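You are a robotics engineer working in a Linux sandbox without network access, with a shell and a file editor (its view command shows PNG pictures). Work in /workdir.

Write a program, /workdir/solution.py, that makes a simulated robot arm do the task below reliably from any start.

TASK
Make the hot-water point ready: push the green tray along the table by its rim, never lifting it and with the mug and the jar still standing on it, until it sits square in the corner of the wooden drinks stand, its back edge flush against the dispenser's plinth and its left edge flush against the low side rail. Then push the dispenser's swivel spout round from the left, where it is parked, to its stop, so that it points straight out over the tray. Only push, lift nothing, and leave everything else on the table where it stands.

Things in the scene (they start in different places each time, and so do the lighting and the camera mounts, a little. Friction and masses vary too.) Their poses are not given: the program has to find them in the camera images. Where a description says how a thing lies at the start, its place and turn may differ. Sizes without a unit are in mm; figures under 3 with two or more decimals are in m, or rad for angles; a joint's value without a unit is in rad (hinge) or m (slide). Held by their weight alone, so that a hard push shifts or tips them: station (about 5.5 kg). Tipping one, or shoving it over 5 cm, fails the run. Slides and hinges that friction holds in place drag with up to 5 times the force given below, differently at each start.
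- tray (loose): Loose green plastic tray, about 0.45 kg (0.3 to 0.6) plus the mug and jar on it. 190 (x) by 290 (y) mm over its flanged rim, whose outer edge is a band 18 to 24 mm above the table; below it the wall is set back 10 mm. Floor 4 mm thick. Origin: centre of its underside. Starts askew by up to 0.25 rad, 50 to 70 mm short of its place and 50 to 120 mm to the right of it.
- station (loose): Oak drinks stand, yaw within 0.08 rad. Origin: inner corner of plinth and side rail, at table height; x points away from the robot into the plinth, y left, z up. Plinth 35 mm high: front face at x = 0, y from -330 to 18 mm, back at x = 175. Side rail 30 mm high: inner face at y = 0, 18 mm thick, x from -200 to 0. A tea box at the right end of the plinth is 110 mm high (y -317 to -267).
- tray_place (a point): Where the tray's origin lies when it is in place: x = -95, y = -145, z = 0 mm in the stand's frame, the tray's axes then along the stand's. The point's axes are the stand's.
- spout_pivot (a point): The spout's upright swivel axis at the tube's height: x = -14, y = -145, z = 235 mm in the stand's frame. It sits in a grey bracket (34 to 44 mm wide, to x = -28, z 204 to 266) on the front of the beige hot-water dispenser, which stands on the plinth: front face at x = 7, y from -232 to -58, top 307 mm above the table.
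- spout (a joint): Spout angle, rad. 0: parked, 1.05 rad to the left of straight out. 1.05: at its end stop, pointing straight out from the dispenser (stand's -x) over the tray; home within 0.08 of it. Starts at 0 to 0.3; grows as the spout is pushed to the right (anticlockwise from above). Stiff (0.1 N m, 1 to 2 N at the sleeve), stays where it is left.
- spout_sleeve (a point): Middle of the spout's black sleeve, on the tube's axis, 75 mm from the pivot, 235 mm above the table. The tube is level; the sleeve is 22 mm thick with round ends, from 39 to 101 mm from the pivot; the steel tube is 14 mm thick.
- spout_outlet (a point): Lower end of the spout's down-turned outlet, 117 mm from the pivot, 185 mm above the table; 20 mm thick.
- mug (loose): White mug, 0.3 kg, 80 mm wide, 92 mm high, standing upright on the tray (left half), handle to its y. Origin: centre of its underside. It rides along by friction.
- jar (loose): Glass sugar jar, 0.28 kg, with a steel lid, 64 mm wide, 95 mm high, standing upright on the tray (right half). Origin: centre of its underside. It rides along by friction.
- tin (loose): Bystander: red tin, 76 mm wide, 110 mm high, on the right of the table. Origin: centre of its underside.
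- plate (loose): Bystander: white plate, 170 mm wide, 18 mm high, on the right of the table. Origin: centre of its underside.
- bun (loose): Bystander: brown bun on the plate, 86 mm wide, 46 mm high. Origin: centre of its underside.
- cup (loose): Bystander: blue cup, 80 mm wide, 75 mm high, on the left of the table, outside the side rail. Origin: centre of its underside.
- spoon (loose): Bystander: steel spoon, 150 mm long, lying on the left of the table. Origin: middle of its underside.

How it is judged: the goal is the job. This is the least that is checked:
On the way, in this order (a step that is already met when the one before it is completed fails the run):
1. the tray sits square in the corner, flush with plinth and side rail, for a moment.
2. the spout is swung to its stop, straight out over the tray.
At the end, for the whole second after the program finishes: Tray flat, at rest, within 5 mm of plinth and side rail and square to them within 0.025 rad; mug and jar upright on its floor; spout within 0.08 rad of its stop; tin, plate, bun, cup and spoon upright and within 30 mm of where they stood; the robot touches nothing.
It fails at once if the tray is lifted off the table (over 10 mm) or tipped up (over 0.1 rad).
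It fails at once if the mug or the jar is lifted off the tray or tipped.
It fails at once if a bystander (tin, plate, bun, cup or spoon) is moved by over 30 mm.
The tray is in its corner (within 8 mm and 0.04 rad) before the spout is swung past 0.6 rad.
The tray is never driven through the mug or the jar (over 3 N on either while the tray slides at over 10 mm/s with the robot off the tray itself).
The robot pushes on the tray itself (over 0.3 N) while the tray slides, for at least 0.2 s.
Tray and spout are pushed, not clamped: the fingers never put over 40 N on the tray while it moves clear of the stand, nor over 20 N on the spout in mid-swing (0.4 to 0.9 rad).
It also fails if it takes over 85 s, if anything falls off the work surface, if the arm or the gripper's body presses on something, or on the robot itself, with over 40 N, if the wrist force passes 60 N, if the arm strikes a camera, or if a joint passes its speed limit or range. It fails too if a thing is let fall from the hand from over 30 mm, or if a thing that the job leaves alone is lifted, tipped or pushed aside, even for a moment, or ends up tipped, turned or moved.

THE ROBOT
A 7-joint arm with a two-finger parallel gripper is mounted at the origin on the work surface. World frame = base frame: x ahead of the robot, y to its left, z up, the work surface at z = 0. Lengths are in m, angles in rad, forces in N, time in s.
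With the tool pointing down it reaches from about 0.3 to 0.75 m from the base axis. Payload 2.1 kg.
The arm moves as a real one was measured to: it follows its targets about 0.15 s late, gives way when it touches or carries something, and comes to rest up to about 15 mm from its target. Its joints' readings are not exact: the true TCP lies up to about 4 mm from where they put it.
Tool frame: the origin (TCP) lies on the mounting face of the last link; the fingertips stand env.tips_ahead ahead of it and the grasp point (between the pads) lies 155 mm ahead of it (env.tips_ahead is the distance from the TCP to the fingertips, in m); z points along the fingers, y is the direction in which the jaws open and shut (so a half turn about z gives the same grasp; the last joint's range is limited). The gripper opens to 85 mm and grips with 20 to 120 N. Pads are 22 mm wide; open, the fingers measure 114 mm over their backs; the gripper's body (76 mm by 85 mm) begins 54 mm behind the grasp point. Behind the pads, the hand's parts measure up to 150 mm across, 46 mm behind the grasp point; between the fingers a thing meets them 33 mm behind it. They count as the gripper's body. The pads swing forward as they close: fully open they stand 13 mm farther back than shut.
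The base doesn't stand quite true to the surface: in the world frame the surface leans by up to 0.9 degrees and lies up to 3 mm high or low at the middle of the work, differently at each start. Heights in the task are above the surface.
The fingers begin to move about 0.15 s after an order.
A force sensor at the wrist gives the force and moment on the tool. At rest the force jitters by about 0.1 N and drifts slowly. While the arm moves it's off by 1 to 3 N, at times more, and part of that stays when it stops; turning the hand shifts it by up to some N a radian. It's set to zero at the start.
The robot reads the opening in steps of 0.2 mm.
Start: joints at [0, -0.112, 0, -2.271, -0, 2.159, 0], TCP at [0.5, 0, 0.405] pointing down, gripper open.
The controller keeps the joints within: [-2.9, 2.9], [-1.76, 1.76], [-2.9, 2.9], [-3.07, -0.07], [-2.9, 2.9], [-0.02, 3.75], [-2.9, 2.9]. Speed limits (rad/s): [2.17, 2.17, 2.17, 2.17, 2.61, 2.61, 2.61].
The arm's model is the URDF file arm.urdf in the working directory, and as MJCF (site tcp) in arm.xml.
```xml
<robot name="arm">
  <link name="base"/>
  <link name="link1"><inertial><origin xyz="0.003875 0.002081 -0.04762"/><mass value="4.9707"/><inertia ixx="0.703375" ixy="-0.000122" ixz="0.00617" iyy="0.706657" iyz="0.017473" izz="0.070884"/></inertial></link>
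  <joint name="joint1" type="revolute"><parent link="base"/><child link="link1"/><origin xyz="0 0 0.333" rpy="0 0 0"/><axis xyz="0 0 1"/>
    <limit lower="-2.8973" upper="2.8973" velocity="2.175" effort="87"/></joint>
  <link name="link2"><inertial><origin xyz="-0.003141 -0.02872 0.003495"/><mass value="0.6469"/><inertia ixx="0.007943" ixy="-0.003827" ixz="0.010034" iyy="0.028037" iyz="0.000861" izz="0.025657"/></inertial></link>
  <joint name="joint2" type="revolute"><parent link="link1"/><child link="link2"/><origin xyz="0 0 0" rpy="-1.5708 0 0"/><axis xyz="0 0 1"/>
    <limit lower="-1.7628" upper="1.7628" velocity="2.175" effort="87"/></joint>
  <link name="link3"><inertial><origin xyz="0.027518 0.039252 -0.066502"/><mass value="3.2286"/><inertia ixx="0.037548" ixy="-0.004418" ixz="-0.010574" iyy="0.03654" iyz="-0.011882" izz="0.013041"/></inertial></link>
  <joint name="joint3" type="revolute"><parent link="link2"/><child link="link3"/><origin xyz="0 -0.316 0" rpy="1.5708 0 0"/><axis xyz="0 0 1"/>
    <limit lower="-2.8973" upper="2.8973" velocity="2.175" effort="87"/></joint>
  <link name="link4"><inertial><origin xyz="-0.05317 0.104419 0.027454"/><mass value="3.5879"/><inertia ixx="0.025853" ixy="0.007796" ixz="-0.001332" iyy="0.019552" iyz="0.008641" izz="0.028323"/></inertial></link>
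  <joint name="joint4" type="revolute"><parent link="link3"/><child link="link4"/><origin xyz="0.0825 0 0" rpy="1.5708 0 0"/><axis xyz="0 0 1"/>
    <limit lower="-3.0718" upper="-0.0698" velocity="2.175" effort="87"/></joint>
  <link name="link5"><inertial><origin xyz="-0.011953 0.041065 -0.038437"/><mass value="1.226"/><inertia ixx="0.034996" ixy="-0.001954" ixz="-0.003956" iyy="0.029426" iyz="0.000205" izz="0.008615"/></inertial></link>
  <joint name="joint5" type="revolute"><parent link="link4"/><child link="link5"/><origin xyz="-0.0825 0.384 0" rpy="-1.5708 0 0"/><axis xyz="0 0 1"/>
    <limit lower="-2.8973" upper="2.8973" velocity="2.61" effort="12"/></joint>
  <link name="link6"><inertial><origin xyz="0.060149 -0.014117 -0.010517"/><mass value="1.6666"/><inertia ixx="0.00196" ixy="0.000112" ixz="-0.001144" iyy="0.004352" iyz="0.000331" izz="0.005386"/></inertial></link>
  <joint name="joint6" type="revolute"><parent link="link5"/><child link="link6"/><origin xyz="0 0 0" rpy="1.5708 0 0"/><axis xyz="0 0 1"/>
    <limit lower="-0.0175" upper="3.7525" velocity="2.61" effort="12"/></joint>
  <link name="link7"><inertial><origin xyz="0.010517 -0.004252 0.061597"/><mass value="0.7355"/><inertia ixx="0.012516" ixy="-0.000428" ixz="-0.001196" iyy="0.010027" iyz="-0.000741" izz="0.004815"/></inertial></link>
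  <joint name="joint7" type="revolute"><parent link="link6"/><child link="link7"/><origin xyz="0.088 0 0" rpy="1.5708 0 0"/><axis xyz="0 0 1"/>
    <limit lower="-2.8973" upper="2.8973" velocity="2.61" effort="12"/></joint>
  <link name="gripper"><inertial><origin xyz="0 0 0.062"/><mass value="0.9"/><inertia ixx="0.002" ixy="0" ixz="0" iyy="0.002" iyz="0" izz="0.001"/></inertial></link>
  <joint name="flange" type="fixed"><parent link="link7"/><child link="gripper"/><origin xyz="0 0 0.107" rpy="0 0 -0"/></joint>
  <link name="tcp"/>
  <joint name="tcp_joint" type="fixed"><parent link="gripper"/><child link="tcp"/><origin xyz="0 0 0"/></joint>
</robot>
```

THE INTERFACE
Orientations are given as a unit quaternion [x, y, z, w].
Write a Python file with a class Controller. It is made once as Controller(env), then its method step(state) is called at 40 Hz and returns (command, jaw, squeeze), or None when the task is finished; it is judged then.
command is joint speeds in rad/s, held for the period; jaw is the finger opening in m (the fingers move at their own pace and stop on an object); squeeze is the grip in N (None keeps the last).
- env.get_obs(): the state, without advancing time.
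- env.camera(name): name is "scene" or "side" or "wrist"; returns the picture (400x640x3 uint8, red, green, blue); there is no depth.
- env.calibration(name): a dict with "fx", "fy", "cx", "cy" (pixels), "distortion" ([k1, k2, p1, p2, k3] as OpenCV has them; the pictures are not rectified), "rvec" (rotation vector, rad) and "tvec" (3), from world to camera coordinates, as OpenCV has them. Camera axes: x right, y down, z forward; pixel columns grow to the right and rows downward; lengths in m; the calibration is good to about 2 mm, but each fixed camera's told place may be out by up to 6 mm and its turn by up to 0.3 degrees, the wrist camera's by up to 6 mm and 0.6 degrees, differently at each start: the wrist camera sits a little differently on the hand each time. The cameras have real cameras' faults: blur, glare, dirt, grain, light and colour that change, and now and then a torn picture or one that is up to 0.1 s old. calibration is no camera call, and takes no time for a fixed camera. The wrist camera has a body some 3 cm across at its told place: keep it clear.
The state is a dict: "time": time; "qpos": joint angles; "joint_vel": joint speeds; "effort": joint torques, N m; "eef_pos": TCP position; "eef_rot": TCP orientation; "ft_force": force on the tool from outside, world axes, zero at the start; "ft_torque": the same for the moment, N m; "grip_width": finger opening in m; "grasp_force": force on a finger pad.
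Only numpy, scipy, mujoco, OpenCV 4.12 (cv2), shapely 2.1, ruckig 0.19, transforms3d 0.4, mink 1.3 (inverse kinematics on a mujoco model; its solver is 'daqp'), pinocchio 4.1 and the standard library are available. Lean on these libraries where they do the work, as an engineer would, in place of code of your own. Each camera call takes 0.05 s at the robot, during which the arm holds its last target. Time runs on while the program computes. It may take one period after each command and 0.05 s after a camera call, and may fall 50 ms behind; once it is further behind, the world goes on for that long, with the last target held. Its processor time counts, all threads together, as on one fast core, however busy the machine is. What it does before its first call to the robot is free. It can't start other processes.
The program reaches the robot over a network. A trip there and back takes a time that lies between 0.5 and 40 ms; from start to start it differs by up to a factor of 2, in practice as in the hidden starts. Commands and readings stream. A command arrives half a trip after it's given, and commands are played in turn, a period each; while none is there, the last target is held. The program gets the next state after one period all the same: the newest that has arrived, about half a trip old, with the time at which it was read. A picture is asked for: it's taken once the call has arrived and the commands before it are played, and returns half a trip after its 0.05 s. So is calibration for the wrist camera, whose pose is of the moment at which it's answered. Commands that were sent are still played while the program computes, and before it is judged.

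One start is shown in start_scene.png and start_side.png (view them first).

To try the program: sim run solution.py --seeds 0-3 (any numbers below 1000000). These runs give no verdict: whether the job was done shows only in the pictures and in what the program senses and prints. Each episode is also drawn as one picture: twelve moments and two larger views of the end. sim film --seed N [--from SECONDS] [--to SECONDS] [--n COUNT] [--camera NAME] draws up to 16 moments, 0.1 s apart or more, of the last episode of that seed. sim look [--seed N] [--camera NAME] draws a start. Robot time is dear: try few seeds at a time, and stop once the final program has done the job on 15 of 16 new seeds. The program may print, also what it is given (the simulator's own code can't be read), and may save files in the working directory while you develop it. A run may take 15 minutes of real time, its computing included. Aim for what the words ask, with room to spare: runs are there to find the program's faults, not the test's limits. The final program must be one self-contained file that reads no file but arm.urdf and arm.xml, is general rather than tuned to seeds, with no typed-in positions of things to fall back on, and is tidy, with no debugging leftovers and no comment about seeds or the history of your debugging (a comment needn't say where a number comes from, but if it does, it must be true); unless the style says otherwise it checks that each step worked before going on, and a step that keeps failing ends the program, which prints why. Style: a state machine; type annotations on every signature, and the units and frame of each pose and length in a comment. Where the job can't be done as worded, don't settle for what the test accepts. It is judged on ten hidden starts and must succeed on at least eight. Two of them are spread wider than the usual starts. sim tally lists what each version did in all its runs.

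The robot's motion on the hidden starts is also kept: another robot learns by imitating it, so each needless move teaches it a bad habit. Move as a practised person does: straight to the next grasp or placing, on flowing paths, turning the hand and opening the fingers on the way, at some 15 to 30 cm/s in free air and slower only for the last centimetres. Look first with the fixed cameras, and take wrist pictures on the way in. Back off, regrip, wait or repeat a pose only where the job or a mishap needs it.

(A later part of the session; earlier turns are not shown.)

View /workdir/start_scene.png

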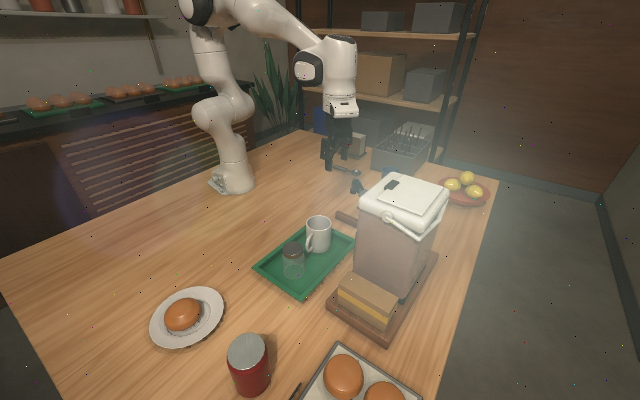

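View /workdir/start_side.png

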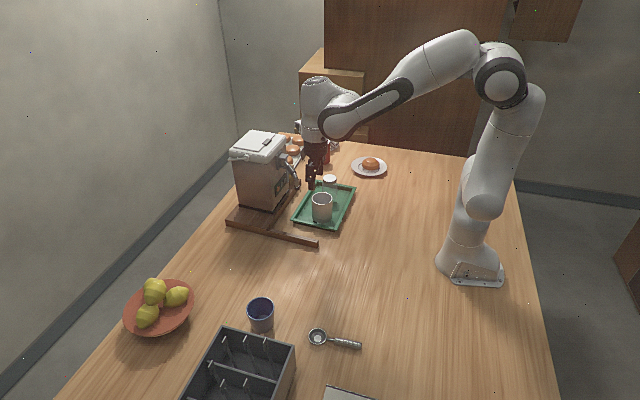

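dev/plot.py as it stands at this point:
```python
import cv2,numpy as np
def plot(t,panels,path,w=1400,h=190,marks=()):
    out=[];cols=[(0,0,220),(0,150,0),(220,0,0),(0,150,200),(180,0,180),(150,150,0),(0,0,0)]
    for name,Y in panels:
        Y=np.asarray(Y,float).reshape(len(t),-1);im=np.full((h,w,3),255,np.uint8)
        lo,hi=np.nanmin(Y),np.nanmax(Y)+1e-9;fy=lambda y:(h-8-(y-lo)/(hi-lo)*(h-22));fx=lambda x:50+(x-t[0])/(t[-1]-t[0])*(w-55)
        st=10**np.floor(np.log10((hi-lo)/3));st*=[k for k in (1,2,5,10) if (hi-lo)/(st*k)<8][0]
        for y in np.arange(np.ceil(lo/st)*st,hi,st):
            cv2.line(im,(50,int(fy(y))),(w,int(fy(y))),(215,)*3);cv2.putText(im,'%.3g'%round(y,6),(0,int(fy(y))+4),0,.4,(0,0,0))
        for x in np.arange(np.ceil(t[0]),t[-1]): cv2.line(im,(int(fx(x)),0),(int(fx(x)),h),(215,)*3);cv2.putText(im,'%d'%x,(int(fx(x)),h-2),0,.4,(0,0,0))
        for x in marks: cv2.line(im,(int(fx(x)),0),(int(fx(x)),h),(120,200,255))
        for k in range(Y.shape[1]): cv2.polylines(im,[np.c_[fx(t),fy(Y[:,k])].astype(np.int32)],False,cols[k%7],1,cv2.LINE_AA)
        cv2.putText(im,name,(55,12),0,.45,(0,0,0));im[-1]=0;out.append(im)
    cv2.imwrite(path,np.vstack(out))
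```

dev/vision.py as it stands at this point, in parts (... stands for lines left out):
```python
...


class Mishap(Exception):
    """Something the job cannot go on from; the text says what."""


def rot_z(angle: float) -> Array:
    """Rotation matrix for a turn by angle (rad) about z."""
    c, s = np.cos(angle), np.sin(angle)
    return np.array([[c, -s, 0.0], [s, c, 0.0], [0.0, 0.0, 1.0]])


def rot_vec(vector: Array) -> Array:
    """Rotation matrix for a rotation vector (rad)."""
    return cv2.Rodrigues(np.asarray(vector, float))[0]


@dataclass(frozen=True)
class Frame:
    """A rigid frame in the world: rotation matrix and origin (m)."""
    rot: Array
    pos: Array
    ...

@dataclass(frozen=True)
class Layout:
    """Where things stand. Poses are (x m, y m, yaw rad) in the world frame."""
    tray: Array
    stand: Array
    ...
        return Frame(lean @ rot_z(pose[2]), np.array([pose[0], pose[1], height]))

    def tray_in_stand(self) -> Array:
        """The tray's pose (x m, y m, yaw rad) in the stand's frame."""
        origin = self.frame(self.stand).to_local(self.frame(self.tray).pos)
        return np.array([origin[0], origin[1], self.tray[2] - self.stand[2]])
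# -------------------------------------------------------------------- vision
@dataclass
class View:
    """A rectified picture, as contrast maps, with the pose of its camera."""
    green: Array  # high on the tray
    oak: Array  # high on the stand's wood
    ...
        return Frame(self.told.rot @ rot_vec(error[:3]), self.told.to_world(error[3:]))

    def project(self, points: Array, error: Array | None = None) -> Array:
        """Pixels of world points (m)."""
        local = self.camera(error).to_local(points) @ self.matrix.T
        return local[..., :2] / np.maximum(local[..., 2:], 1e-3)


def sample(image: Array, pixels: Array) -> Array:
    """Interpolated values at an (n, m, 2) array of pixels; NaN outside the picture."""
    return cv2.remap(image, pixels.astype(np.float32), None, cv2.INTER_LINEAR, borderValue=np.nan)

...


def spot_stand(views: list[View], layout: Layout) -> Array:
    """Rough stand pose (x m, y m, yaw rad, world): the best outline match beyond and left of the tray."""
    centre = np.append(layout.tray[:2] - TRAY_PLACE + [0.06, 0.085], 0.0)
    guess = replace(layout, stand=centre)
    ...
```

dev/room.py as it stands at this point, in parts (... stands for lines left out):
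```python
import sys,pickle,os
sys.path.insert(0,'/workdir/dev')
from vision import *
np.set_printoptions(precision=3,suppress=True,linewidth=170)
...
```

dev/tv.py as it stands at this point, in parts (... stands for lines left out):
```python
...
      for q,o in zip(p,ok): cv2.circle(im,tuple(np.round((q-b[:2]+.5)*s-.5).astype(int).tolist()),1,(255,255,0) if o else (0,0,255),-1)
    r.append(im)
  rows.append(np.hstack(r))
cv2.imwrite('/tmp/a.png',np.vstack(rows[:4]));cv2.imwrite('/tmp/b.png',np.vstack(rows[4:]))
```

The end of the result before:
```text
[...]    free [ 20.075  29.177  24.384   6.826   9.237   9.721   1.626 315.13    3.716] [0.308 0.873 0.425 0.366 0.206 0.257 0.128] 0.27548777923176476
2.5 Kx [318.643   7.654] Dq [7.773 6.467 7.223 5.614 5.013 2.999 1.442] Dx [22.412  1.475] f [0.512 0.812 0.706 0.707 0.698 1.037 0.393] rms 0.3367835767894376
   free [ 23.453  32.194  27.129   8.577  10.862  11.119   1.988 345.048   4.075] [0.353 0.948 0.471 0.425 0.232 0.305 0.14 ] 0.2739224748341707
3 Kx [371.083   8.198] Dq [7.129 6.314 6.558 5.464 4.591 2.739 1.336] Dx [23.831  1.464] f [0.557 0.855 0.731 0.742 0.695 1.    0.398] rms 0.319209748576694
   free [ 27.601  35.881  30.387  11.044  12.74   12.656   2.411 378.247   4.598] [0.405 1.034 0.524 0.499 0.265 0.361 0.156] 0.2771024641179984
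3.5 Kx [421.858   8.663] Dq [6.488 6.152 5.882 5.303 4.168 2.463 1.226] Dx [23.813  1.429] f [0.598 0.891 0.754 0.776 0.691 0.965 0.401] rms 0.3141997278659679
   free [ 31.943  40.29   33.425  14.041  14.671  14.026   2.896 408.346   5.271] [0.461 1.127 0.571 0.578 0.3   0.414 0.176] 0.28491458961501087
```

```bash
cd /workdir; cat > solution.py <<'E'
"""Push the tray into the corner of the drinks stand, then swing the spout out over it.

The tray and the stand are found by fitting their outlines in all three cameras at once. The open
fingers push the tray's front rim until it lies on the plinth, then its right rim until it meets
the side rail; the shut fingers then sweep the spout to its stop. Each push ends when the hand
stalls under a rising force, and its result is checked in new pictures.

Units are m, rad, N and s. The world frame is the robot's base frame; the stand's and the tray's
frames are those of the task.
"""
from __future__ import annotations

from collections import Counter, deque
from collections.abc import Generator
from dataclasses import dataclass, field, replace
from enum import Enum, auto
from itertools import product
from typing import Any

import cv2
import mink
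import mujoco
import numpy as np
from numpy.typing import NDArray
from scipy.interpolate import BSpline
from scipy.ndimage import gaussian_filter1d
from scipy.spatial.transform import Rotation

Array = NDArray[np.float64]
Image = NDArray[np.float32]
State = dict[str, Any]
Command = tuple[Array, float, float | None]  # joint speeds (rad/s), jaw opening (m), squeeze (N)

# ------------------------------------------------------------------------------------ the things
# A box is (low corner, high corner) in m, in the frame of the thing it belongs to.
TRAY_HALF = np.array([0.095, 0.145])  # m, half the size over the rim, tray frame
RIM_TOP = 0.024  # m above the table
TRAY_BOXES = np.array([[[-0.095, -0.145, 0.018], [0.095, 0.145, 0.024]],  # rim
                       [[-0.085, -0.135, 0.0], [0.085, 0.135, 0.018]]])  # wall
OAK_BOXES = np.array([[[0.0, -0.330, 0.0], [0.175, 0.018, 0.035]],  # plinth
                      [[-0.200, 0.0, 0.0], [0.0, 0.018, 0.030]]])  # side rail
LOAD_BOXES = np.array([[[0.0, -0.242, 0.035], [0.180, -0.048, 0.312]],  # dispenser, with a margin
                       [[0.008, -0.320, 0.035], [0.167, -0.264, 0.113]]])  # tea box, with a margin
TRAY_PLACE = np.array([-0.095, -0.145])  # m, stand frame
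SPOUT_PIVOT = np.array([-0.014, -0.145, 0.235])  # m, stand frame
SPOUT_STOP = 1.05  # rad, the spout angle at which it points along the stand's -x
SLEEVE_RADIUS = 0.011  # m


class Mishap(Exception):
    """Something the job cannot go on from; the text says what."""


def rot_z(angle: float) -> Array:
    """Rotation matrix for a turn by angle (rad) about z."""
    c, s = np.cos(angle), np.sin(angle)
    return np.array([[c, -s, 0.0], [s, c, 0.0], [0.0, 0.0, 1.0]])


def rot_vec(vector: Array) -> Array:
    """Rotation matrix for a rotation vector (rad)."""
    return cv2.Rodrigues(np.asarray(vector, float))[0]


@dataclass(frozen=True)
class Frame:
    """A rigid frame in the world: rotation matrix and origin (m)."""
    rot: Array
    pos: Array

    def to_world(self, points: Array) -> Array:
        return points @ self.rot.T + self.pos

    def to_local(self, points: Array) -> Array:
        return (points - self.pos) @ self.rot


@dataclass(frozen=True)
class Layout:
    """Where things stand. Poses are (x m, y m, yaw rad) in the world frame."""
    tray: Array
    stand: Array
    table: Array  # height (m, world z) at `middle`, and the slopes along world x and y
    middle: Array  # m, world xy of the middle of the work

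    def frame(self, thing: str) -> Frame:
        """The frame of the "tray" or the "stand"."""
        pose = getattr(self, thing)
        height = self.table[0] + self.table[1:] @ (pose[:2] - self.middle)
        lean = rot_vec(np.array([self.table[2], -self.table[1], 0.0]))
        return Frame(lean @ rot_z(pose[2]), np.array([pose[0], pose[1], height]))

    def tray_in_stand(self) -> Array:
        """The tray's pose (x m, y m, yaw rad) in the stand's frame."""
        origin = self.frame("stand").to_local(self.frame("tray").pos)
        return np.array([origin[0], origin[1], self.tray[2] - self.stand[2]])

    def with_tray_at(self, pose: Array) -> Layout:
        """The layout with the tray at pose (x m, y m, yaw rad) in the stand's frame."""
        origin = self.frame("stand").to_world(np.array([pose[0], pose[1], 0.0]))
        return replace(self, tray=np.array([origin[0], origin[1], self.stand[2] + pose[2]]))


# ---------------------------------------------------------------------------------------- vision
# Standard errors. A camera's is (turn rad, shift m); the table's is (height m, slope, slope).
CAMERA_DOUBT = {"scene": (0.003, 0.003), "side": (0.003, 0.003), "wrist": (0.006, 0.003)}
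SURVEYED_CAMERA_DOUBT = (0.0005, 0.0005)
TABLE_DOUBT = np.array([0.002, 0.008, 0.008])
EDGE_DOUBT = 1.5  # pixels, of one outline point
LEAST_SUPPORT = 0.4  # share of an outline that must lie on edges, in two views


@dataclass
class View:
    """A rectified picture, as contrast maps, with the pose of its camera."""
    green: Image  # high on the tray
    oak: Image  # high on the stand's wood
    dark: Image  # high on black things
    matrix: Array  # pinhole matrix, pixels
    told: Frame  # the camera's frame as known before this picture
    doubt: tuple[float, float]  # standard error of that frame
    error: Array = field(default_factory=lambda: np.zeros(6))  # fitted turn (rad), shift (m), camera axes

    @classmethod
    def of(cls, picture: NDArray[np.uint8], cal: dict[str, Any], doubt: tuple[float, float]) -> View:
        """From an RGB picture and its calibration. Colour ratios are used, as shadows hardly show in them."""
        matrix = np.array([[cal["fx"], 0, cal["cx"]], [0, cal["fy"], cal["cy"]], [0, 0, 1.0]])
        picture = cv2.medianBlur(np.ascontiguousarray(picture), 3)
        if np.any(cal["distortion"]):
            picture = cv2.undistort(picture, matrix, np.asarray(cal["distortion"], float))
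        log = np.log(np.arange(256, dtype=np.float32) + 10)
        red, green = cv2.LUT(picture[..., 0], log), cv2.LUT(picture[..., 1], log)
        rot = rot_vec(cal["rvec"]).T
        return cls(green - red, red - 1.15 * green, -red, matrix, Frame(rot, -rot @ cal["tvec"]), doubt)

    def camera(self) -> Frame:
        """The camera's frame, corrected by the fitted error."""
        return Frame(self.told.rot @ rot_vec(self.error[:3]), self.told.to_world(self.error[3:]))

    def project(self, points: Array) -> Array:
        """Pixels of world points (m)."""
        local = self.camera().to_local(points) @ self.matrix.T
        return local[..., :2] / np.maximum(local[..., 2:], 1e-3)


@dataclass
class Outline:
    """Points along a thing's silhouette in one view."""
    view: View
    thing: str  # "tray" or "stand"
    points: Array  # m, the thing's frame
    normals: Array  # outward unit vectors in the picture
    edge: Array  # number of the straight edge each point is on


def sample(image: Image, pixels: Array) -> Image:
    """Interpolated values at an (n, m, 2) array of pixels; NaN outside the picture."""
    return cv2.remap(image, pixels.astype(np.float32), None, cv2.INTER_LINEAR, borderValue=np.nan)


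def ray_hits(eye: Array, points: Array, boxes: Array, reach: float) -> NDArray[np.bool_]:
    """Which rays from eye to points meet a box within `reach` times their length (m, all in one frame)."""
    with np.errstate(divide="ignore", invalid="ignore"):
        t = (boxes[:, :, None] - eye) / (points - eye)
    enter, leave = t.min(axis=1).max(axis=-1), t.max(axis=1).min(axis=-1)
    return ((enter < leave) & (enter < reach) & (leave > 0)).any(axis=0)


def silhouette(boxes: Array, eye: Array) -> tuple[Array, Array, Array, Array]:
    """Points on the boxes' level edges that are silhouettes from eye (m, the boxes' frame).

    Returns the points, the directions out of the box, the directions along the edge, and edge numbers.
    """
    edges = []
    for box, axis, sides in product(boxes, (0, 1), product((0, 1), repeat=2)):
        across = [1 - axis, 2]
        corner, signs = box[sides, across], 2.0 * np.array(sides) - 1
        facing = signs * (eye[across] - corner) > 0
        if facing[0] != facing[1]:
            along = np.arange(box[0, axis] + 0.005, box[1, axis] - 0.003, 0.006)
            points, outward, tangent = np.zeros((3, len(along), 3))
            points[:, axis], points[:, across] = along, corner
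            outward[:, across], tangent[:, axis] = signs, 1.0
            edges.append((points, outward, tangent, np.full(len(along), len(edges))))
    return tuple(np.concatenate(part) for part in zip(*edges))


def outline(view: View, thing: str, layout: Layout, alone: bool) -> Outline:
    """The visible silhouette of the tray's rim or the stand's wood; the other thing hides it unless alone."""
    frame, camera = layout.frame(thing), view.camera().pos
    eye = frame.to_local(camera)
    whole_stand = np.vstack([OAK_BOXES, LOAD_BOXES])
    if thing == "tray":
        drawn, own, other, blockers = TRAY_BOXES[:1], TRAY_BOXES, layout.frame("stand"), whole_stand
    else:
        drawn, own, other, blockers = OAK_BOXES, whole_stand, layout.frame("tray"), TRAY_BOXES
    points, outward, tangent, edge = silhouette(drawn, eye)
    aside = np.cross(tangent, points - eye)
    aside *= (np.sign(np.sum(aside * outward, axis=1)) / np.linalg.norm(aside, axis=1))[:, None]
    beside = points + 0.0005 * aside
    hidden = ray_hits(eye, beside, own, np.inf)
    if not alone:
        hidden |= ray_hits(other.to_local(camera), other.to_local(frame.to_world(points)), blockers, 1.0)
    pixels, ahead, outside = view.project(frame.to_world(np.array([points, points + 0.001 * tangent, beside])))
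    normals = (ahead - pixels)[:, ::-1] * [1, -1]
    normals *= (np.sign(np.sum(normals * (outside - pixels), axis=1)) / (np.linalg.norm(normals, axis=1) + 1e-9))[:, None]
    keep = ~hidden & np.all((pixels > 3) & (pixels < np.array(view.oak.shape[::-1]) - 4), axis=1)
    return Outline(view, thing, points[keep], normals[keep], edge[keep])


def find_edges(line: Outline, layout: Layout, reach: float) -> tuple[Array, Array]:
    """The pixels of the strongest step in contrast within reach (pixels) of the outline, and weights (0 to 1)."""
    image, least = (line.view.green, 0.06) if line.thing == "tray" else (line.view.oak, 0.02)
    pixels = line.view.project(layout.frame(line.thing).to_world(line.points))
    offsets = np.arange(-reach - 2, reach + 2.1, 0.5)
    profiles = sample(image, pixels[:, None] + offsets[:, None] * line.normals[:, None])
    slope = np.nan_to_num(-2 * gaussian_filter1d(profiles, 1.6, axis=1, order=1, mode="nearest"))
    for edge in np.unique(line.edge):
        slope[line.edge == edge] = gaussian_filter1d(slope[line.edge == edge], 1.0, axis=0, mode="nearest")
    peak = 3 + np.argmax(slope[:, 3:-3], axis=1)
    before, top, after = (slope[np.arange(len(peak)), peak + k] for k in (-1, 0, 1))
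    shift = 0.25 * np.clip((after - before) / np.maximum(2 * top - before - after, 1e-6), -1, 1)
    weight = np.clip(top / least - 0.5, 0, 1) * (top >= np.maximum(before, after))
    return pixels + (offsets[peak] + shift)[:, None] * line.normals, weight


def refine(views: list[View], layout: Layout, things: tuple[str, ...], reaches: tuple[float, ...],
           table_prior: Array, table_doubt: Array) -> tuple[Layout, float]:
    """Fit the things' poses, the table and the views' errors to the edges, one round per reach (pixels).

    Also returns the support: the share of the outline that lies on edges, in the second best view of
    the worse seen thing.
    """
    doubt = np.concatenate([[0.1, 0.1, 0.5] * 2, table_doubt, *(np.repeat(view.doubt, 3) for view in views)])
    state = np.concatenate([layout.tray, layout.stand, layout.table, *(view.error for view in views)])
    prior = np.concatenate([state[:6], table_prior, np.zeros(6 * len(views))])

    def adopt(x: Array) -> Layout:
        for view, error in zip(views, x[9:].reshape(-1, 6)):
            view.error = error
        return replace(layout, tray=x[:3], stand=x[3:6], table=x[6:9])

    def misses(x: Array) -> list[Array]:
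        now = adopt(x)
        frames = {thing: now.frame(thing) for thing in things}
        return [np.sum((line.view.project(frames[line.thing].to_world(line.points)) - pixels) * line.normals, axis=1)
                for line, pixels in zip(lines, found)]

    for reach in reaches:
        layout = adopt(state)
        lines = [outline(view, thing, layout, alone=len(things) == 1) for view in views for thing in things]
        lines = [line for line in lines if len(line.points) > 5]
        if not lines:
            return layout, 0.0
        found, weights = zip(*(find_edges(line, layout, reach) for line in lines))
        miss = np.concatenate(misses(state))
        jacobian = np.column_stack([(np.concatenate(misses(state + step)) - miss) / 1e-5
                                    for step in 1e-5 * np.eye(len(state))])
        change = np.zeros(len(state))
        for scale in np.geomspace(reach, max(reach / 8, 0.6), 8):  # reweighting, ever harsher on outliers
            w = np.concatenate(weights) / (1 + ((miss + jacobian @ change) / scale) ** 2) ** 2 / EDGE_DOUBT ** 2
            change = -np.linalg.solve(jacobian.T * w @ jacobian + np.diag(doubt ** -2.0),
                                      jacobian.T @ (w * miss) + (state - prior) / doubt ** 2)
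        state = state + change
    shares = {thing: [0.0, 0.0] for thing in things}
    for line, miss, weight in zip(lines, misses(state), weights):
        shares[line.thing].append(float(np.mean((np.abs(miss) < 1.2) & (weight > 0.3))))
    return adopt(state), min(sorted(share)[-2] for share in shares.values())


def spot_tray(views: list[View]) -> Array | None:
    """Rough tray pose (x m, y m, yaw rad, world): the tray-sized patch that is green in two views."""
    cell = 0.004  # m
    xs, ys = np.arange(0.15, 0.9, cell), np.arange(-0.6, 0.6, cell)  # m, world: the arm's workspace
    grid = np.stack([*np.meshgrid(xs, ys), np.full((len(ys), len(xs)), RIM_TOP)], axis=-1)
    votes = np.zeros(grid.shape[:2], np.uint8)
    for view in views:
        green = sample(view.green, view.project(grid))
        votes += green > np.nanmedian(green) + 0.35
    mask = cv2.morphologyEx((votes >= 2).astype(np.uint8), cv2.MORPH_CLOSE, np.ones((3, 3), np.uint8))
    mask = cv2.morphologyEx(mask, cv2.MORPH_OPEN, np.ones((3, 3), np.uint8))
    patches = cv2.findContours(mask, cv2.RETR_EXTERNAL, cv2.CHAIN_APPROX_SIMPLE)[0]
    for patch in sorted(patches, key=cv2.contourArea, reverse=True):
        (col, row), size, degrees = cv2.minAreaRect(patch)
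        if np.abs(np.sort(size) * cell - 2 * TRAY_HALF).max() < 0.05:
            yaw = (np.radians(degrees) + np.pi / 4) % (np.pi / 2) - np.pi / 4
            return np.array([xs[0] + col * cell, ys[0] + row * cell, yaw])
    return None


def spot_stand(views: list[View], layout: Layout) -> Array:
    """Rough stand pose (x m, y m, yaw rad, world): the best outline match beyond and left of the tray."""
    centre = np.append(layout.tray[:2] - TRAY_PLACE + [0.06, 0.085], 0.0)
    guess = replace(layout, stand=centre)
    origin = guess.frame("stand").pos
    shifts = np.array(list(product(np.arange(-0.06, 0.061, 0.005), np.arange(-0.1, 0.101, 0.005), [0.0])))
    yaws = np.arange(-0.15, 0.151, 0.025)
    score = np.zeros((len(yaws), len(shifts)))
    for view in views:
        line = outline(view, "stand", guess, alone=True)
        points, normals = line.points[::3], line.normals[::3].astype(np.float32)
        if not len(points):
            continue
        smooth = cv2.GaussianBlur(view.oak, (0, 0), 1.3)
        slope = cv2.merge([cv2.Sobel(smooth, -1, 1, 0, scale=-1 / 8), cv2.Sobel(smooth, -1, 0, 1, scale=-1 / 8)])
        camera = view.camera()
        moved = (shifts @ camera.rot @ view.matrix.T).astype(np.float32)
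        for k, yaw in enumerate(yaws):
            rays = (camera.to_local(points @ rot_z(yaw).T + origin) @ view.matrix.T).astype(np.float32)
            u, v, depth = (moved[:, i, None] + rays[:, i] for i in range(3))
            found = cv2.remap(slope, u / depth, v / depth, cv2.INTER_LINEAR)
            across = found[..., 0] * normals[:, 0] + found[..., 1] * normals[:, 1]
            score[k] += np.clip(across, -0.03, 0.03).sum(axis=1)
    k, j = np.unravel_index(np.argmax(score), score.shape)
    return centre + [shifts[j, 0], shifts[j, 1], yaws[k]]


def survey(views: list[View]) -> tuple[Layout | None, float]:
    """Find the tray and the stand with no earlier knowledge. Returns the layout and its support."""
    tray = spot_tray(views)
    if tray is None:
        return None, 0.0
    level = np.zeros(3)
    layout, _ = refine(views, Layout(tray, np.zeros(3), level, tray[:2] + 0.05), ("tray",), (12, 5), level, TABLE_DOUBT)
    layout = replace(layout, stand=spot_stand(views, layout))
    return refine(views, layout, ("tray", "stand"), (5, 3, 2), level, TABLE_DOUBT)


def track(views: list[View], guess: Layout) -> tuple[Layout, float]:
    """Find the tray and the stand again, near the guess. Returns the layout and its support."""
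    return refine(views, guess, ("tray", "stand"), (9, 4, 2), guess.table, TABLE_DOUBT / 10)


# ---------------------------------------------------------------------------------------- motion
# A hand pose is a 6-vector in the stand's frame: the point between the fingertips (x, y, z in m),
# the hand's heading about z (rad), and its lean as a level rotation vector (x, y in rad).
# At heading 0 the jaws open along y and the wrist camera is on the side of -x.
PERIOD = 0.025  # s
TURN_LENGTH = 0.15  # m of path that a turn of 1 rad counts as
ACCELERATION = 0.7  # m/s^2, along and across a path
HAND_DOWN = np.diag([1.0, -1.0, -1.0])  # the tool's axes at heading 0 without lean
JAW_OPEN = 0.085  # m
PAD_SWING = 0.013  # m by which the fingertips stand farther back when open


def hand_pose(point: Array, heading: float, lean: float, towards: float) -> Array:
    """The hand pose at point whose fingers are off the vertical by lean, to the bearing `towards` (rad)."""
    return np.array([*point, heading, lean * np.sin(towards), -lean * np.cos(towards)])


def shifted(pose: Array, shift: Array) -> Array:
    """The hand pose moved by shift (m, stand frame)."""
    return pose + np.append(shift, np.zeros(3))


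def timed_path(knots: list[tuple[Array, float]], first: float = 0.0, last: float = 0.0) -> Array:
    """Hand poses, one per period, along a B-spline.

    Its control points are given as (hand pose, top speed); first and last are the end speeds (all m/s).
    """
    degree = min(3, len(knots) - 1)
    grid = np.r_[np.zeros(degree), np.linspace(0, 1, len(knots) - degree + 1), np.ones(degree)]
    curve = BSpline(grid, [np.append(*knot) for knot in knots], degree)(np.linspace(0, 1, 200))
    poses, speed = curve[:, :6], curve[:, 6]
    steps = np.diff(poses * np.repeat([1.0, TURN_LENGTH], 3), axis=0)
    lengths = np.linalg.norm(steps, axis=1) + 1e-9
    bend = np.linalg.norm(np.diff(steps / lengths[:, None], axis=0), axis=1) / lengths[1:]
    speed[1:-1] = np.minimum(speed[1:-1], np.sqrt(ACCELERATION / (bend + 1e-6)))
    speed[0], speed[-1] = first, last
    room = 2 * ACCELERATION * np.r_[0.0, np.cumsum(lengths)]
    square = np.minimum(np.minimum.accumulate(speed ** 2 - room) + room,
                        np.minimum.accumulate((speed ** 2 + room)[::-1])[::-1] - room)
    speed = np.sqrt(np.maximum(square, 1e-8))
    times = np.r_[0.0, np.cumsum(2 * lengths / (speed[1:] + speed[:-1]))]
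    ticks = np.linspace(0, times[-1], max(2, round(times[-1] / PERIOD) + 1))[1:]
    return np.column_stack([np.interp(ticks, times, column) for column in poses.T])


class Servo:
    """Turns tool poses into joint speeds, making up for the arm's lag, friction and give."""

    # The arm as a spring with dry friction; approximate figures that fit logged free motion.
    JOINT_STIFFNESS = np.array([40.0, 30.0, 50.0, 25.0, 35.0, 25.0, 10.0])  # N m/rad
    TOOL_STIFFNESS = np.repeat([380.0, 8.0], 3)  # N/m, N m/rad
    FRICTION = np.array([0.55, 0.85, 0.73, 0.74, 0.7, 1.0, 0.4])  # N m
    LEAD = 0.08  # s by which targets run ahead of the reference
    LAG = 6  # periods by which the readings then trail it
    GAIN, INTEGRAL_GAIN = 0.5, 3.5  # 1, 1/s
    TOP_SPEED = 1.9  # rad/s
    LIMIT_MARGIN = 0.03  # rad

    def __init__(self) -> None:
        self.model = mujoco.MjModel.from_xml_path("arm.xml")
        self.reference = mink.Configuration(self.model)
        self.tool = mink.FrameTask("tcp", "site", position_cost=1.0, orientation_cost=0.3)
        self.elbow = mink.PostureTask(self.model, cost=[0, 0, 0.05, 0, 0, 0, 0])  # keeps the elbow upright
        self.elbow.set_target(np.zeros(7))
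        self.limits = [mink.ConfigurationLimit(self.model, min_distance_from_limits=0.1)]
        self.target = np.zeros(7)  # rad, the sum of the speeds sent
        self.offset = np.zeros(7)  # rad, target minus reference
        self.integral = np.zeros(7)  # rad
        self.history: deque[Array] = deque(maxlen=self.LAG)

    def start(self, joints: Array) -> None:
        """Begin with the arm at rest at these joint angles (rad)."""
        self.target = joints.copy()
        self.relax(joints)

    def relax(self, joints: Array) -> None:
        """Take the measured joint angles (rad) as the reference, so that the arm stops pressing."""
        self.reference.update(joints)
        self.offset, self.integral = self.target - joints, np.zeros(7)
        self.history.extend([joints.copy()] * self.LAG)

    def follow(self, tool: Frame, joints: Array) -> Array:
        """Joint speeds (rad/s) that take the TCP to the frame `tool`, given the measured angles (rad)."""
        before = self.reference.q
        self.tool.set_target(mink.SE3.from_rotation_and_translation(mink.SO3.from_matrix(tool.rot), tool.pos))
        speed = mink.solve_ik(self.reference, [self.tool, self.elbow], PERIOD, "daqp", 1e-5, limits=self.limits)
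        self.reference.integrate_inplace(speed, PERIOD)
        error = self.history[0] - joints
        self.history.append(self.reference.q)
        self.integral = np.clip(self.integral + self.INTEGRAL_GAIN * PERIOD * error, -0.25, 0.25)
        jacobian = self.reference.get_frame_jacobian("tcp", "site")
        stiffness = np.diag(self.JOINT_STIFFNESS) + jacobian.T * self.TOOL_STIFFNESS @ jacobian
        speed = (self.reference.q - before) / PERIOD
        drag = np.linalg.solve(stiffness, self.FRICTION * np.tanh(speed / 0.03))
        self.offset += 0.4 * (self.LEAD * speed + drag + self.GAIN * error + self.integral - self.offset)
        low, high = self.model.jnt_range.T
        step = np.clip(self.reference.q + self.offset, low + self.LIMIT_MARGIN, high - self.LIMIT_MARGIN) - self.target
        step /= max(1.0, np.abs(step).max() / (self.TOP_SPEED * PERIOD))
        self.target = self.target + step
        return step / PERIOD


# --------------------------------------------------------------------------------------- the job
FREE_SPEED, PUSH_SPEED, TOUCH_SPEED, CREEP_SPEED = 0.27, 0.09, 0.05, 0.016  # m/s
UP = np.array([0.0, 0.0, 1.0])
PAD_HALF = 0.011  # m, half a pad's width
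TIP_CLEARANCE = 0.006  # m between the fingertips and the table while they push the rim
RUN_UP = 0.018  # m between finger and rim where an approach ends
GAP_ALLOWED, SKEW_ALLOWED = 0.003, 0.015  # m, rad: how true the tray must be seen to lie
TRIES = 3  # for each step


@dataclass(frozen=True)
class Side:
    """How one side of the tray's rim is pushed with the two open fingers."""
    bearing: float  # rad, tray frame: the direction of the push
    rim: Array  # m, tray frame: the point of the rim that is between the fingers
    heading: float  # rad, tray frame: the hand's heading
    lean: float  # rad; keeps the gripper's body back from the mug and the jar

    def direction(self, tray: Array) -> Array:
        """Unit vector of the push for the tray at (x m, y m, yaw rad), both in the stand's frame."""
        return rot_z(tray[2] + self.bearing)[:, 0]

    def reach(self) -> Array:
        """From the fingertips' middle to the point of the rim they touch (m, tray frame)."""
        height = TIP_CLEARANCE + PAD_HALF * np.sin(self.lean)
        ahead = PAD_HALF / np.cos(self.lean) - (TRAY_BOXES[0, 0, 2] - height) * np.tan(self.lean)
        return ahead * rot_z(self.bearing)[:, 0] - height * UP

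    def touching(self, tray: Array) -> Array:
        """The hand pose that touches the tray at (x m, y m, yaw rad, stand frame)."""
        point = np.append(tray[:2], 0.0) + rot_z(tray[2]) @ (np.append(self.rim, 0.0) - self.reach())
        return hand_pose(point, tray[2] + self.heading, self.lean, tray[2] + self.bearing)


FRONT = Side(0.0, np.array([-TRAY_HALF[0], -0.035]), 0.0, 0.3)
RIGHT = Side(np.pi / 2, np.array([-0.015, -TRAY_HALF[1]]), -np.pi / 2, 0.17)

SPOUT_ARM = 0.084  # m from the pivot to where the sleeve is pushed
SPOUT_LEAN = 0.6  # rad, outward along the spout; keeps the gripper's body off the dispenser
SPOUT_DEPTH = 0.016  # m along the fingers by which their tips pass the tube's axis
SHUT_HALF = 0.012  # m, half the thickness of the shut fingertips


def spout_axes(angle: float) -> tuple[Array, Array]:
    """Unit vectors along the spout and in its direction of travel (stand frame) at this angle (rad)."""
    axes = rot_z(np.pi - SPOUT_STOP + angle)
    return axes[:, 0], axes[:, 1]


def touching_spout(angle: float) -> Array:
    """The hand pose in which the shut fingers touch the sleeve from behind at this spout angle (rad)."""
    along, forward = spout_axes(angle)
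    fingers = -np.sin(SPOUT_LEAN) * along - np.cos(SPOUT_LEAN) * UP
    point = SPOUT_PIVOT + SPOUT_ARM * along - (SLEEVE_RADIUS + SHUT_HALF) * forward + SPOUT_DEPTH * fingers
    return hand_pose(point, angle - SPOUT_STOP, SPOUT_LEAN, angle - SPOUT_STOP)


class Phase(Enum):
    SURVEY = auto()
    PUSH_TO_PLINTH = auto()
    PUSH_TO_RAIL = auto()
    SWING_SPOUT = auto()
    DONE = auto()


Motion = Generator[Command, None, None]
Step = Generator[Command, None, Phase]


class Controller:
    """The state machine. Each phase is a generator of commands that returns the next phase."""

    def __init__(self, env: Any) -> None:
        cv2.setNumThreads(1)
        self.env = env
        self.servo = Servo()
        self.state: State = {}
        self.forces: deque[Array] = deque(maxlen=8)  # N, world axes: the latest readings
        self.layout: Layout | None = None
        self.cameras: dict[str, Frame] = {}  # the fixed cameras' frames as surveyed
        self.jaw = JAW_OPEN  # m, as ordered
        self.side: Side | None = None  # the side of the tray that the hand is at
        self.tries: Counter[Phase] = Counter()
        self.commands = self.run()

    def step(self, state: State) -> Command | None:
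        self.state = state
        self.forces.append(np.array(state["ft_force"]))
        return next(self.commands, None)

    def run(self) -> Motion:
        phases = {Phase.SURVEY: self.survey, Phase.PUSH_TO_PLINTH: self.push_to_plinth,
                  Phase.PUSH_TO_RAIL: self.push_to_rail, Phase.SWING_SPOUT: self.swing_spout}
        phase = Phase.SURVEY
        self.servo.start(np.array(self.state["qpos"]))
        try:
            while phase is not Phase.DONE:
                self.tries[phase] += 1
                if self.tries[phase] > TRIES:
                    raise Mishap(f"{phase.name} did not work in {TRIES} tries")
                phase = yield from phases[phase]()
            print("Done: the tray is in its corner and the spout at its stop.")
        except Mishap as mishap:
            print(f"Giving up: {mishap}.")

    # Phases

    def survey(self) -> Step:
        """Find the tray and the stand before moving."""
        views = self.look()
        layout, support = survey(list(views.values()))
        yield np.zeros(7), self.jaw, None
        if support < LEAST_SUPPORT:
            print("The tray and the stand are not clear in the pictures.")
            return Phase.SURVEY
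        self.layout = layout
        self.cameras = {name: views[name].camera() for name in ("scene", "side")}
        return Phase.PUSH_TO_PLINTH

    def push_to_plinth(self) -> Step:
        """Square the tray and bring it to the plinth, gaining some of the way to the rail."""
        tray = self.layout.tray_in_stand()
        short, off = TRAY_PLACE - tray[:2]
        gain = np.clip(off - 0.035, 0.0, 0.5 * max(short, 0.0))
        yield from self.push_tray(FRONT, np.array([TRAY_PLACE[0], tray[1] + gain, 0.0]), 0.0)
        short, off, skew = self.tray_error()
        if short > 2 * GAP_ALLOWED or abs(skew) > 2.5 * SKEW_ALLOWED:
            return Phase.PUSH_TO_PLINTH
        return Phase.SWING_SPOUT if self.tray_is_home() else Phase.PUSH_TO_RAIL

    def push_to_rail(self) -> Step:
        """Slide the tray along the plinth, bearing lightly on it, to the rail."""
        yield from self.push_tray(RIGHT, np.append(TRAY_PLACE, 0.0), 0.004)
        if self.tray_is_home():
            return Phase.SWING_SPOUT
        return Phase.PUSH_TO_RAIL if self.tray_error()[1] > GAP_ALLOWED else Phase.PUSH_TO_PLINTH

    def swing_spout(self) -> Step:
        """Go over the spout, come down behind its parked place and sweep it to its stop."""
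        along, forward = spout_axes(0.0)
        entry = shifted(touching_spout(0.0), -0.008 * forward)
        here = self.hand()
        over = shifted(entry, 0.05 * along + 0.075 * UP)
        if self.side is not None:
            back = shifted(here, -0.03 * self.side.direction(np.zeros(3)))
            risen = shifted(back, 0.15 * UP)
            midway = (risen + over) / 2
            midway[[0, 2]] = SPOUT_PIVOT[0] - 0.15, over[2]
            way = [(back, 0.12), (risen, FREE_SPEED), (midway, FREE_SPEED)]
        else:
            way = []
        path = timed_path([(here, 0.12), *way, (over, FREE_SPEED),
                           (shifted(entry, 0.015 * along + 0.02 * UP - 0.004 * forward), 0.12), (entry, TOUCH_SPEED)],
                          last=TOUCH_SPEED / 2)
        self.side = None
        for pose in path:
            if pose[2] > 0.03:
                self.jaw = 0.0
            yield self.command(pose)
        angles = np.linspace(0.0, SPOUT_STOP - 0.04, 8)
        speeds = [TOUCH_SPEED] * 2 + [PUSH_SPEED] * 4 + [TOUCH_SPEED, CREEP_SPEED]
        sweep = [(entry, TOUCH_SPEED), *((touching_spout(angle), speed) for angle, speed in zip(angles, speeds))]
        along, forward = spout_axes(SPOUT_STOP)
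        yield from self.push(timed_path(sweep, TOUCH_SPEED / 2, CREEP_SPEED), forward, 0.0, 14.0)
        here = self.hand()
        yield from self.move(timed_path([(here, 0.12), (shifted(here, -0.025 * forward), 0.15),
                                         (shifted(here, -0.03 * forward + 0.02 * along + 0.06 * UP), FREE_SPEED)]))
        yield from self.move(np.tile(self.pose, (6, 1)))
        self.locate(self.layout.tray_in_stand())
        return Phase.DONE

    # Moves

    def push_tray(self, side: Side, goal: Array, bearing_on: float) -> Motion:
        """Go to a side of the tray, push it to goal (x m, y m, yaw rad, stand frame), and look where it is.

        The hand aims bearing_on (m) beyond the goal towards the plinth.
        """
        tray = self.layout.tray_in_stand()
        touch, direction = side.touching(tray), side.direction(tray)
        yield from self.move(timed_path([*self.way_to(side, tray), (shifted(touch, -RUN_UP * direction), 0.08),
                                         (shifted(touch, -0.003 * direction), TOUCH_SPEED)], last=TOUCH_SPEED))
        self.side = side
        start, direction = self.pose, side.direction(goal)
        end = shifted(side.touching(goal), np.array([bearing_on, 0.0, 0.0]) - 0.002 * direction)
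        stroke = [(start + share * (end - start), speed) for share, speed in
                  zip(np.linspace(0, 1, 5), (TOUCH_SPEED, PUSH_SPEED, PUSH_SPEED, PUSH_SPEED, CREEP_SPEED))]
        for pose, _ in stroke[3:]:
            pose[3:] = end[3:]
        yield from self.push(timed_path(stroke, TOUCH_SPEED, CREEP_SPEED), direction, 0.002, 24.0)
        carried = self.hand()[:2] - side.touching(np.zeros(3))[:2]
        self.locate(np.append(np.minimum(carried, TRAY_PLACE), 0.0))

    def way_to(self, side: Side, tray: Array) -> list[tuple[Array, float]]:
        """Path knots from the hand to just off a side of the tray at (x m, y m, yaw rad, stand frame)."""
        here, touch, direction = self.hand(), side.touching(tray), side.direction(tray)
        landing = (shifted(touch, -(RUN_UP + 0.008) * direction + 0.025 * UP), 0.15)
        if self.side is None:
            above = shifted(touch, -0.045 * direction + 0.15 * UP)
            return [(here, FREE_SPEED), (above, FREE_SPEED), landing]
        back = shifted(here, -0.03 * self.side.direction(tray))
        if self.side is side:
            return [(here, 0.12), (back, 0.12)]
        corner = np.append(tray[:2] - TRAY_HALF, 0.0)
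        leaving, arriving = 0.8 * here + 0.2 * touch, 0.1 * here + 0.9 * touch
        for pose, at in ((leaving, self.side), (arriving, side)):
            outward = -at.direction(tray)
            pose[:3] = corner + 0.055 * outward + 0.02 * np.abs(outward[[1, 0, 2]]) + 0.07 * UP
        return [(here, 0.12), (back, 0.15), (leaving, FREE_SPEED), (arriving, FREE_SPEED), landing]

    def move(self, path: Array) -> Motion:
        """Follow timed hand poses through free air."""
        for pose in path:
            yield self.command(pose)

    def push(self, path: Array, direction: Array, give: float, most: float) -> Motion:
        """Follow timed hand poses, then creep on along direction (stand frame) until the hand stalls.

        Across the direction the hand gives way by `give` (m/N). The push also ends at `most` (N).
        """
        frame, zero = self.layout.frame("stand"), np.mean(self.forces, axis=0)
        creep = [shifted(path[-1], way * direction) for way in np.arange(0.0, 0.022, CREEP_SPEED * PERIOD)[1:]]
        force = np.zeros(3)  # N, stand frame, on the hand, smoothed
        ways, loads = [], []  # m gone along the direction and N of level force, for each period
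        for count, pose in enumerate([*path, *creep]):
            force += 0.3 * ((self.forces[-1] - zero) @ frame.rot - force)
            ways.append(self.hand()[:3] @ direction)
            loads.append(np.linalg.norm(force[:2]))
            stalled = count > max(len(path), 10) and ways[-1] - ways[-9] < 0.001
            sliding = np.median(loads[:len(path)][len(path) // 3:]) if stalled else 0.0
            if loads[-1] > most or (stalled and loads[-1] > sliding + 3.0):
                break
            yielding = give * (force - (force @ direction) * direction)
            yielding[2] = np.clip(yielding[2] - 1.5 * give, 0.0, 0.008)
            yield self.command(shifted(pose, yielding))
        self.servo.relax(np.array(self.state["qpos"]))
        rest = self.hand()
        yield from self.move(np.tile(rest, (4, 1)))

    def command(self, pose: Array) -> Command:
        """The command for one period that takes the hand to pose."""
        self.pose = pose
        frame = self.layout.frame("stand")
        rot = frame.rot @ rot_vec(np.array([pose[4], pose[5], 0.0])) @ rot_z(pose[3]) @ HAND_DOWN
        tool = Frame(rot, frame.to_world(pose[:3]) - self.finger_length() * rot[:, 2])
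        return self.servo.follow(tool, np.array(self.state["qpos"])), self.jaw, 20.0

    # Senses

    def finger_length(self) -> float:
        """From the TCP to the fingertips (m) at the present opening."""
        return self.env.tips_ahead - PAD_SWING * min(self.state["grip_width"] / JAW_OPEN, 1.0) ** 2

    def hand(self) -> Array:
        """The measured hand pose."""
        frame = self.layout.frame("stand")
        tool = Rotation.from_quat(self.state["eef_rot"]).as_matrix()
        tips = frame.to_local(self.state["eef_pos"] + self.finger_length() * tool[:, 2])
        turn = frame.rot.T @ tool @ HAND_DOWN
        axis = np.cross(UP, turn[:, 2])
        lean = axis / np.sinc(np.arccos(min(turn[2, 2], 1.0)) / np.pi)
        upright = rot_vec(-lean) @ turn
        return np.array([*tips, np.arctan2(upright[1, 0], upright[0, 0]), lean[0], lean[1]])

    def look(self) -> dict[str, View]:
        """A view from each camera."""
        views = {}
        for name, doubt in CAMERA_DOUBT.items():
            view = View.of(self.env.camera(name), self.env.calibration(name), doubt)
            if name in self.cameras:
                view = replace(view, told=self.cameras[name], doubt=SURVEYED_CAMERA_DOUBT)
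            views[name] = view
        return views

    def locate(self, expected: Array) -> dict[str, View]:
        """Measure the layout anew, with the tray expected at (x m, y m, yaw rad, stand frame)."""
        for _ in range(TRIES):
            views = self.look()
            layout, support = track(list(views.values()), self.layout.with_tray_at(expected))
            if support >= LEAST_SUPPORT:
                self.layout = layout
                short, off, skew = self.tray_error()
                print(f"Tray: {short * 1e3:.1f} mm from the plinth, {off * 1e3:.1f} mm from the rail, {skew:.3f} rad askew.")
                return views
        raise Mishap("the tray and the stand are no longer clear in the pictures")

    def tray_error(self) -> Array:
        """How far the tray was last seen short of its place (m), right of it (m), and askew (rad)."""
        tray = self.layout.tray_in_stand()
        return np.append(TRAY_PLACE - tray[:2], tray[2])

    def tray_is_home(self) -> bool:
        short, off, skew = self.tray_error()
        return bool(max(short, off) < GAP_ALLOWED and abs(skew) < SKEW_ALLOWED)
E
cat > dev/log_tail.py <<'E'

import pickle
_Base=Controller
class _Env:
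    def __init__(s,e): s.e=e;s.shots=[];s.tips_ahead=e.tips_ahead
    def camera(s,n): im=s.e.camera(n);s.shots.append([n,im,None]);return im
    def calibration(s,n): c=s.e.calibration(n);s.shots[-1][2]=c;return c
class Controller(_Base):
    def __init__(s,env): super().__init__(_Env(env));s.log=[];s.looks=[]
    def step(s,state):
        lay=s.layout;n=len(s.env.shots)
        c=super().step(state)
        if len(s.env.shots)!=n: s.looks.append((state['time'],n,vars(s.layout) if s.layout else None))
        if s.layout is not None and getattr(s,'pose',None) is not None:
            s.log.append(dict(state,pose=s.pose.copy(),hand=s.hand(),cmd=np.zeros(7) if c is None else c[0],F=state['ft_force']@s.layout.frame('stand').rot))
        if c is None:
            name='/workdir/data/run_%d.pkl'%int(abs(s.env.shots[0][2]['tvec'][0])*1e7);print(name)
            pickle.dump(dict(log=s.log,shots=s.env.shots,looks=s.looks),open(name,'wb'))
        return c
E
cat > dev/go.sh <<'E'
cd /workdir; cat solution.py dev/log_tail.py > dev/logged.py; sim run dev/logged.py --seeds $1
E
cat > dev/show.py <<'E'
import sys,glob,os,pickle,numpy as np
sys.path.insert(0,'/workdir/dev');from plot import plot
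f='/workdir/data/run_%s.pkl'%sys.argv[1] if len(sys.argv)>1 else max(glob.glob('/workdir/data/run_*'),key=os.path.getmtime)
D=pickle.load(open(f,'rb'));L=D['log'];g=lambda k:np.array([l[k] for l in L]);t=g('time');h=g('hand');p=g('pose')
dl=np.vstack([np.tile(p[0],(6,1)),p[:-6]])
plot(t,[('hand xyz',h[:,:3]*1e3),('err mm',(h-dl)[:,:3]*1e3),('z low (hand, ref)',np.minimum(np.c_[h[:,2],dl[:,2]]*1e3,30)),('ang err',(h-dl)[:,3:]),('F',g('F')),('speed',np.linalg.norm(np.gradient(h[:,:3],t,axis=0),axis=1)),('cmd',g('cmd'))],'/tmp/a.png',w=1600,h=200,marks=[l[0] for l in D['looks']])
E
sh dev/go.sh 2 && python dev/show.py
```

View /tmp/a.png

```text
seed 2: stopped at 2.57 s: the force at the wrist passed 60 N (2.57 s, 0.08 s of it while the program computed)
  peaks (forces smoothed over 0.04 s; joint_speed as a share of its limit): {'wrist_N': 82.25, 'joint_speed': 0.73}
seed 2 drawn, picture: /workdir/pics/film_11_2.png
1 run
Traceback (most recent call last):
  File "/workdir/dev/show.py", line 3, in <module>
    f='/workdir/data/run_%s.pkl'%sys.argv[1] if len(sys.argv)>1 else max(glob.glob('/workdir/data/run_*'),key=os.path.getmtime)
                                                                     ~~~^^^^^^^^^^^^^^^^^^^^^^^^^^^^^^^^^^^^^^^^^^^^^^^^^^^^^^^
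ValueError: max() iterable argument is empty
```

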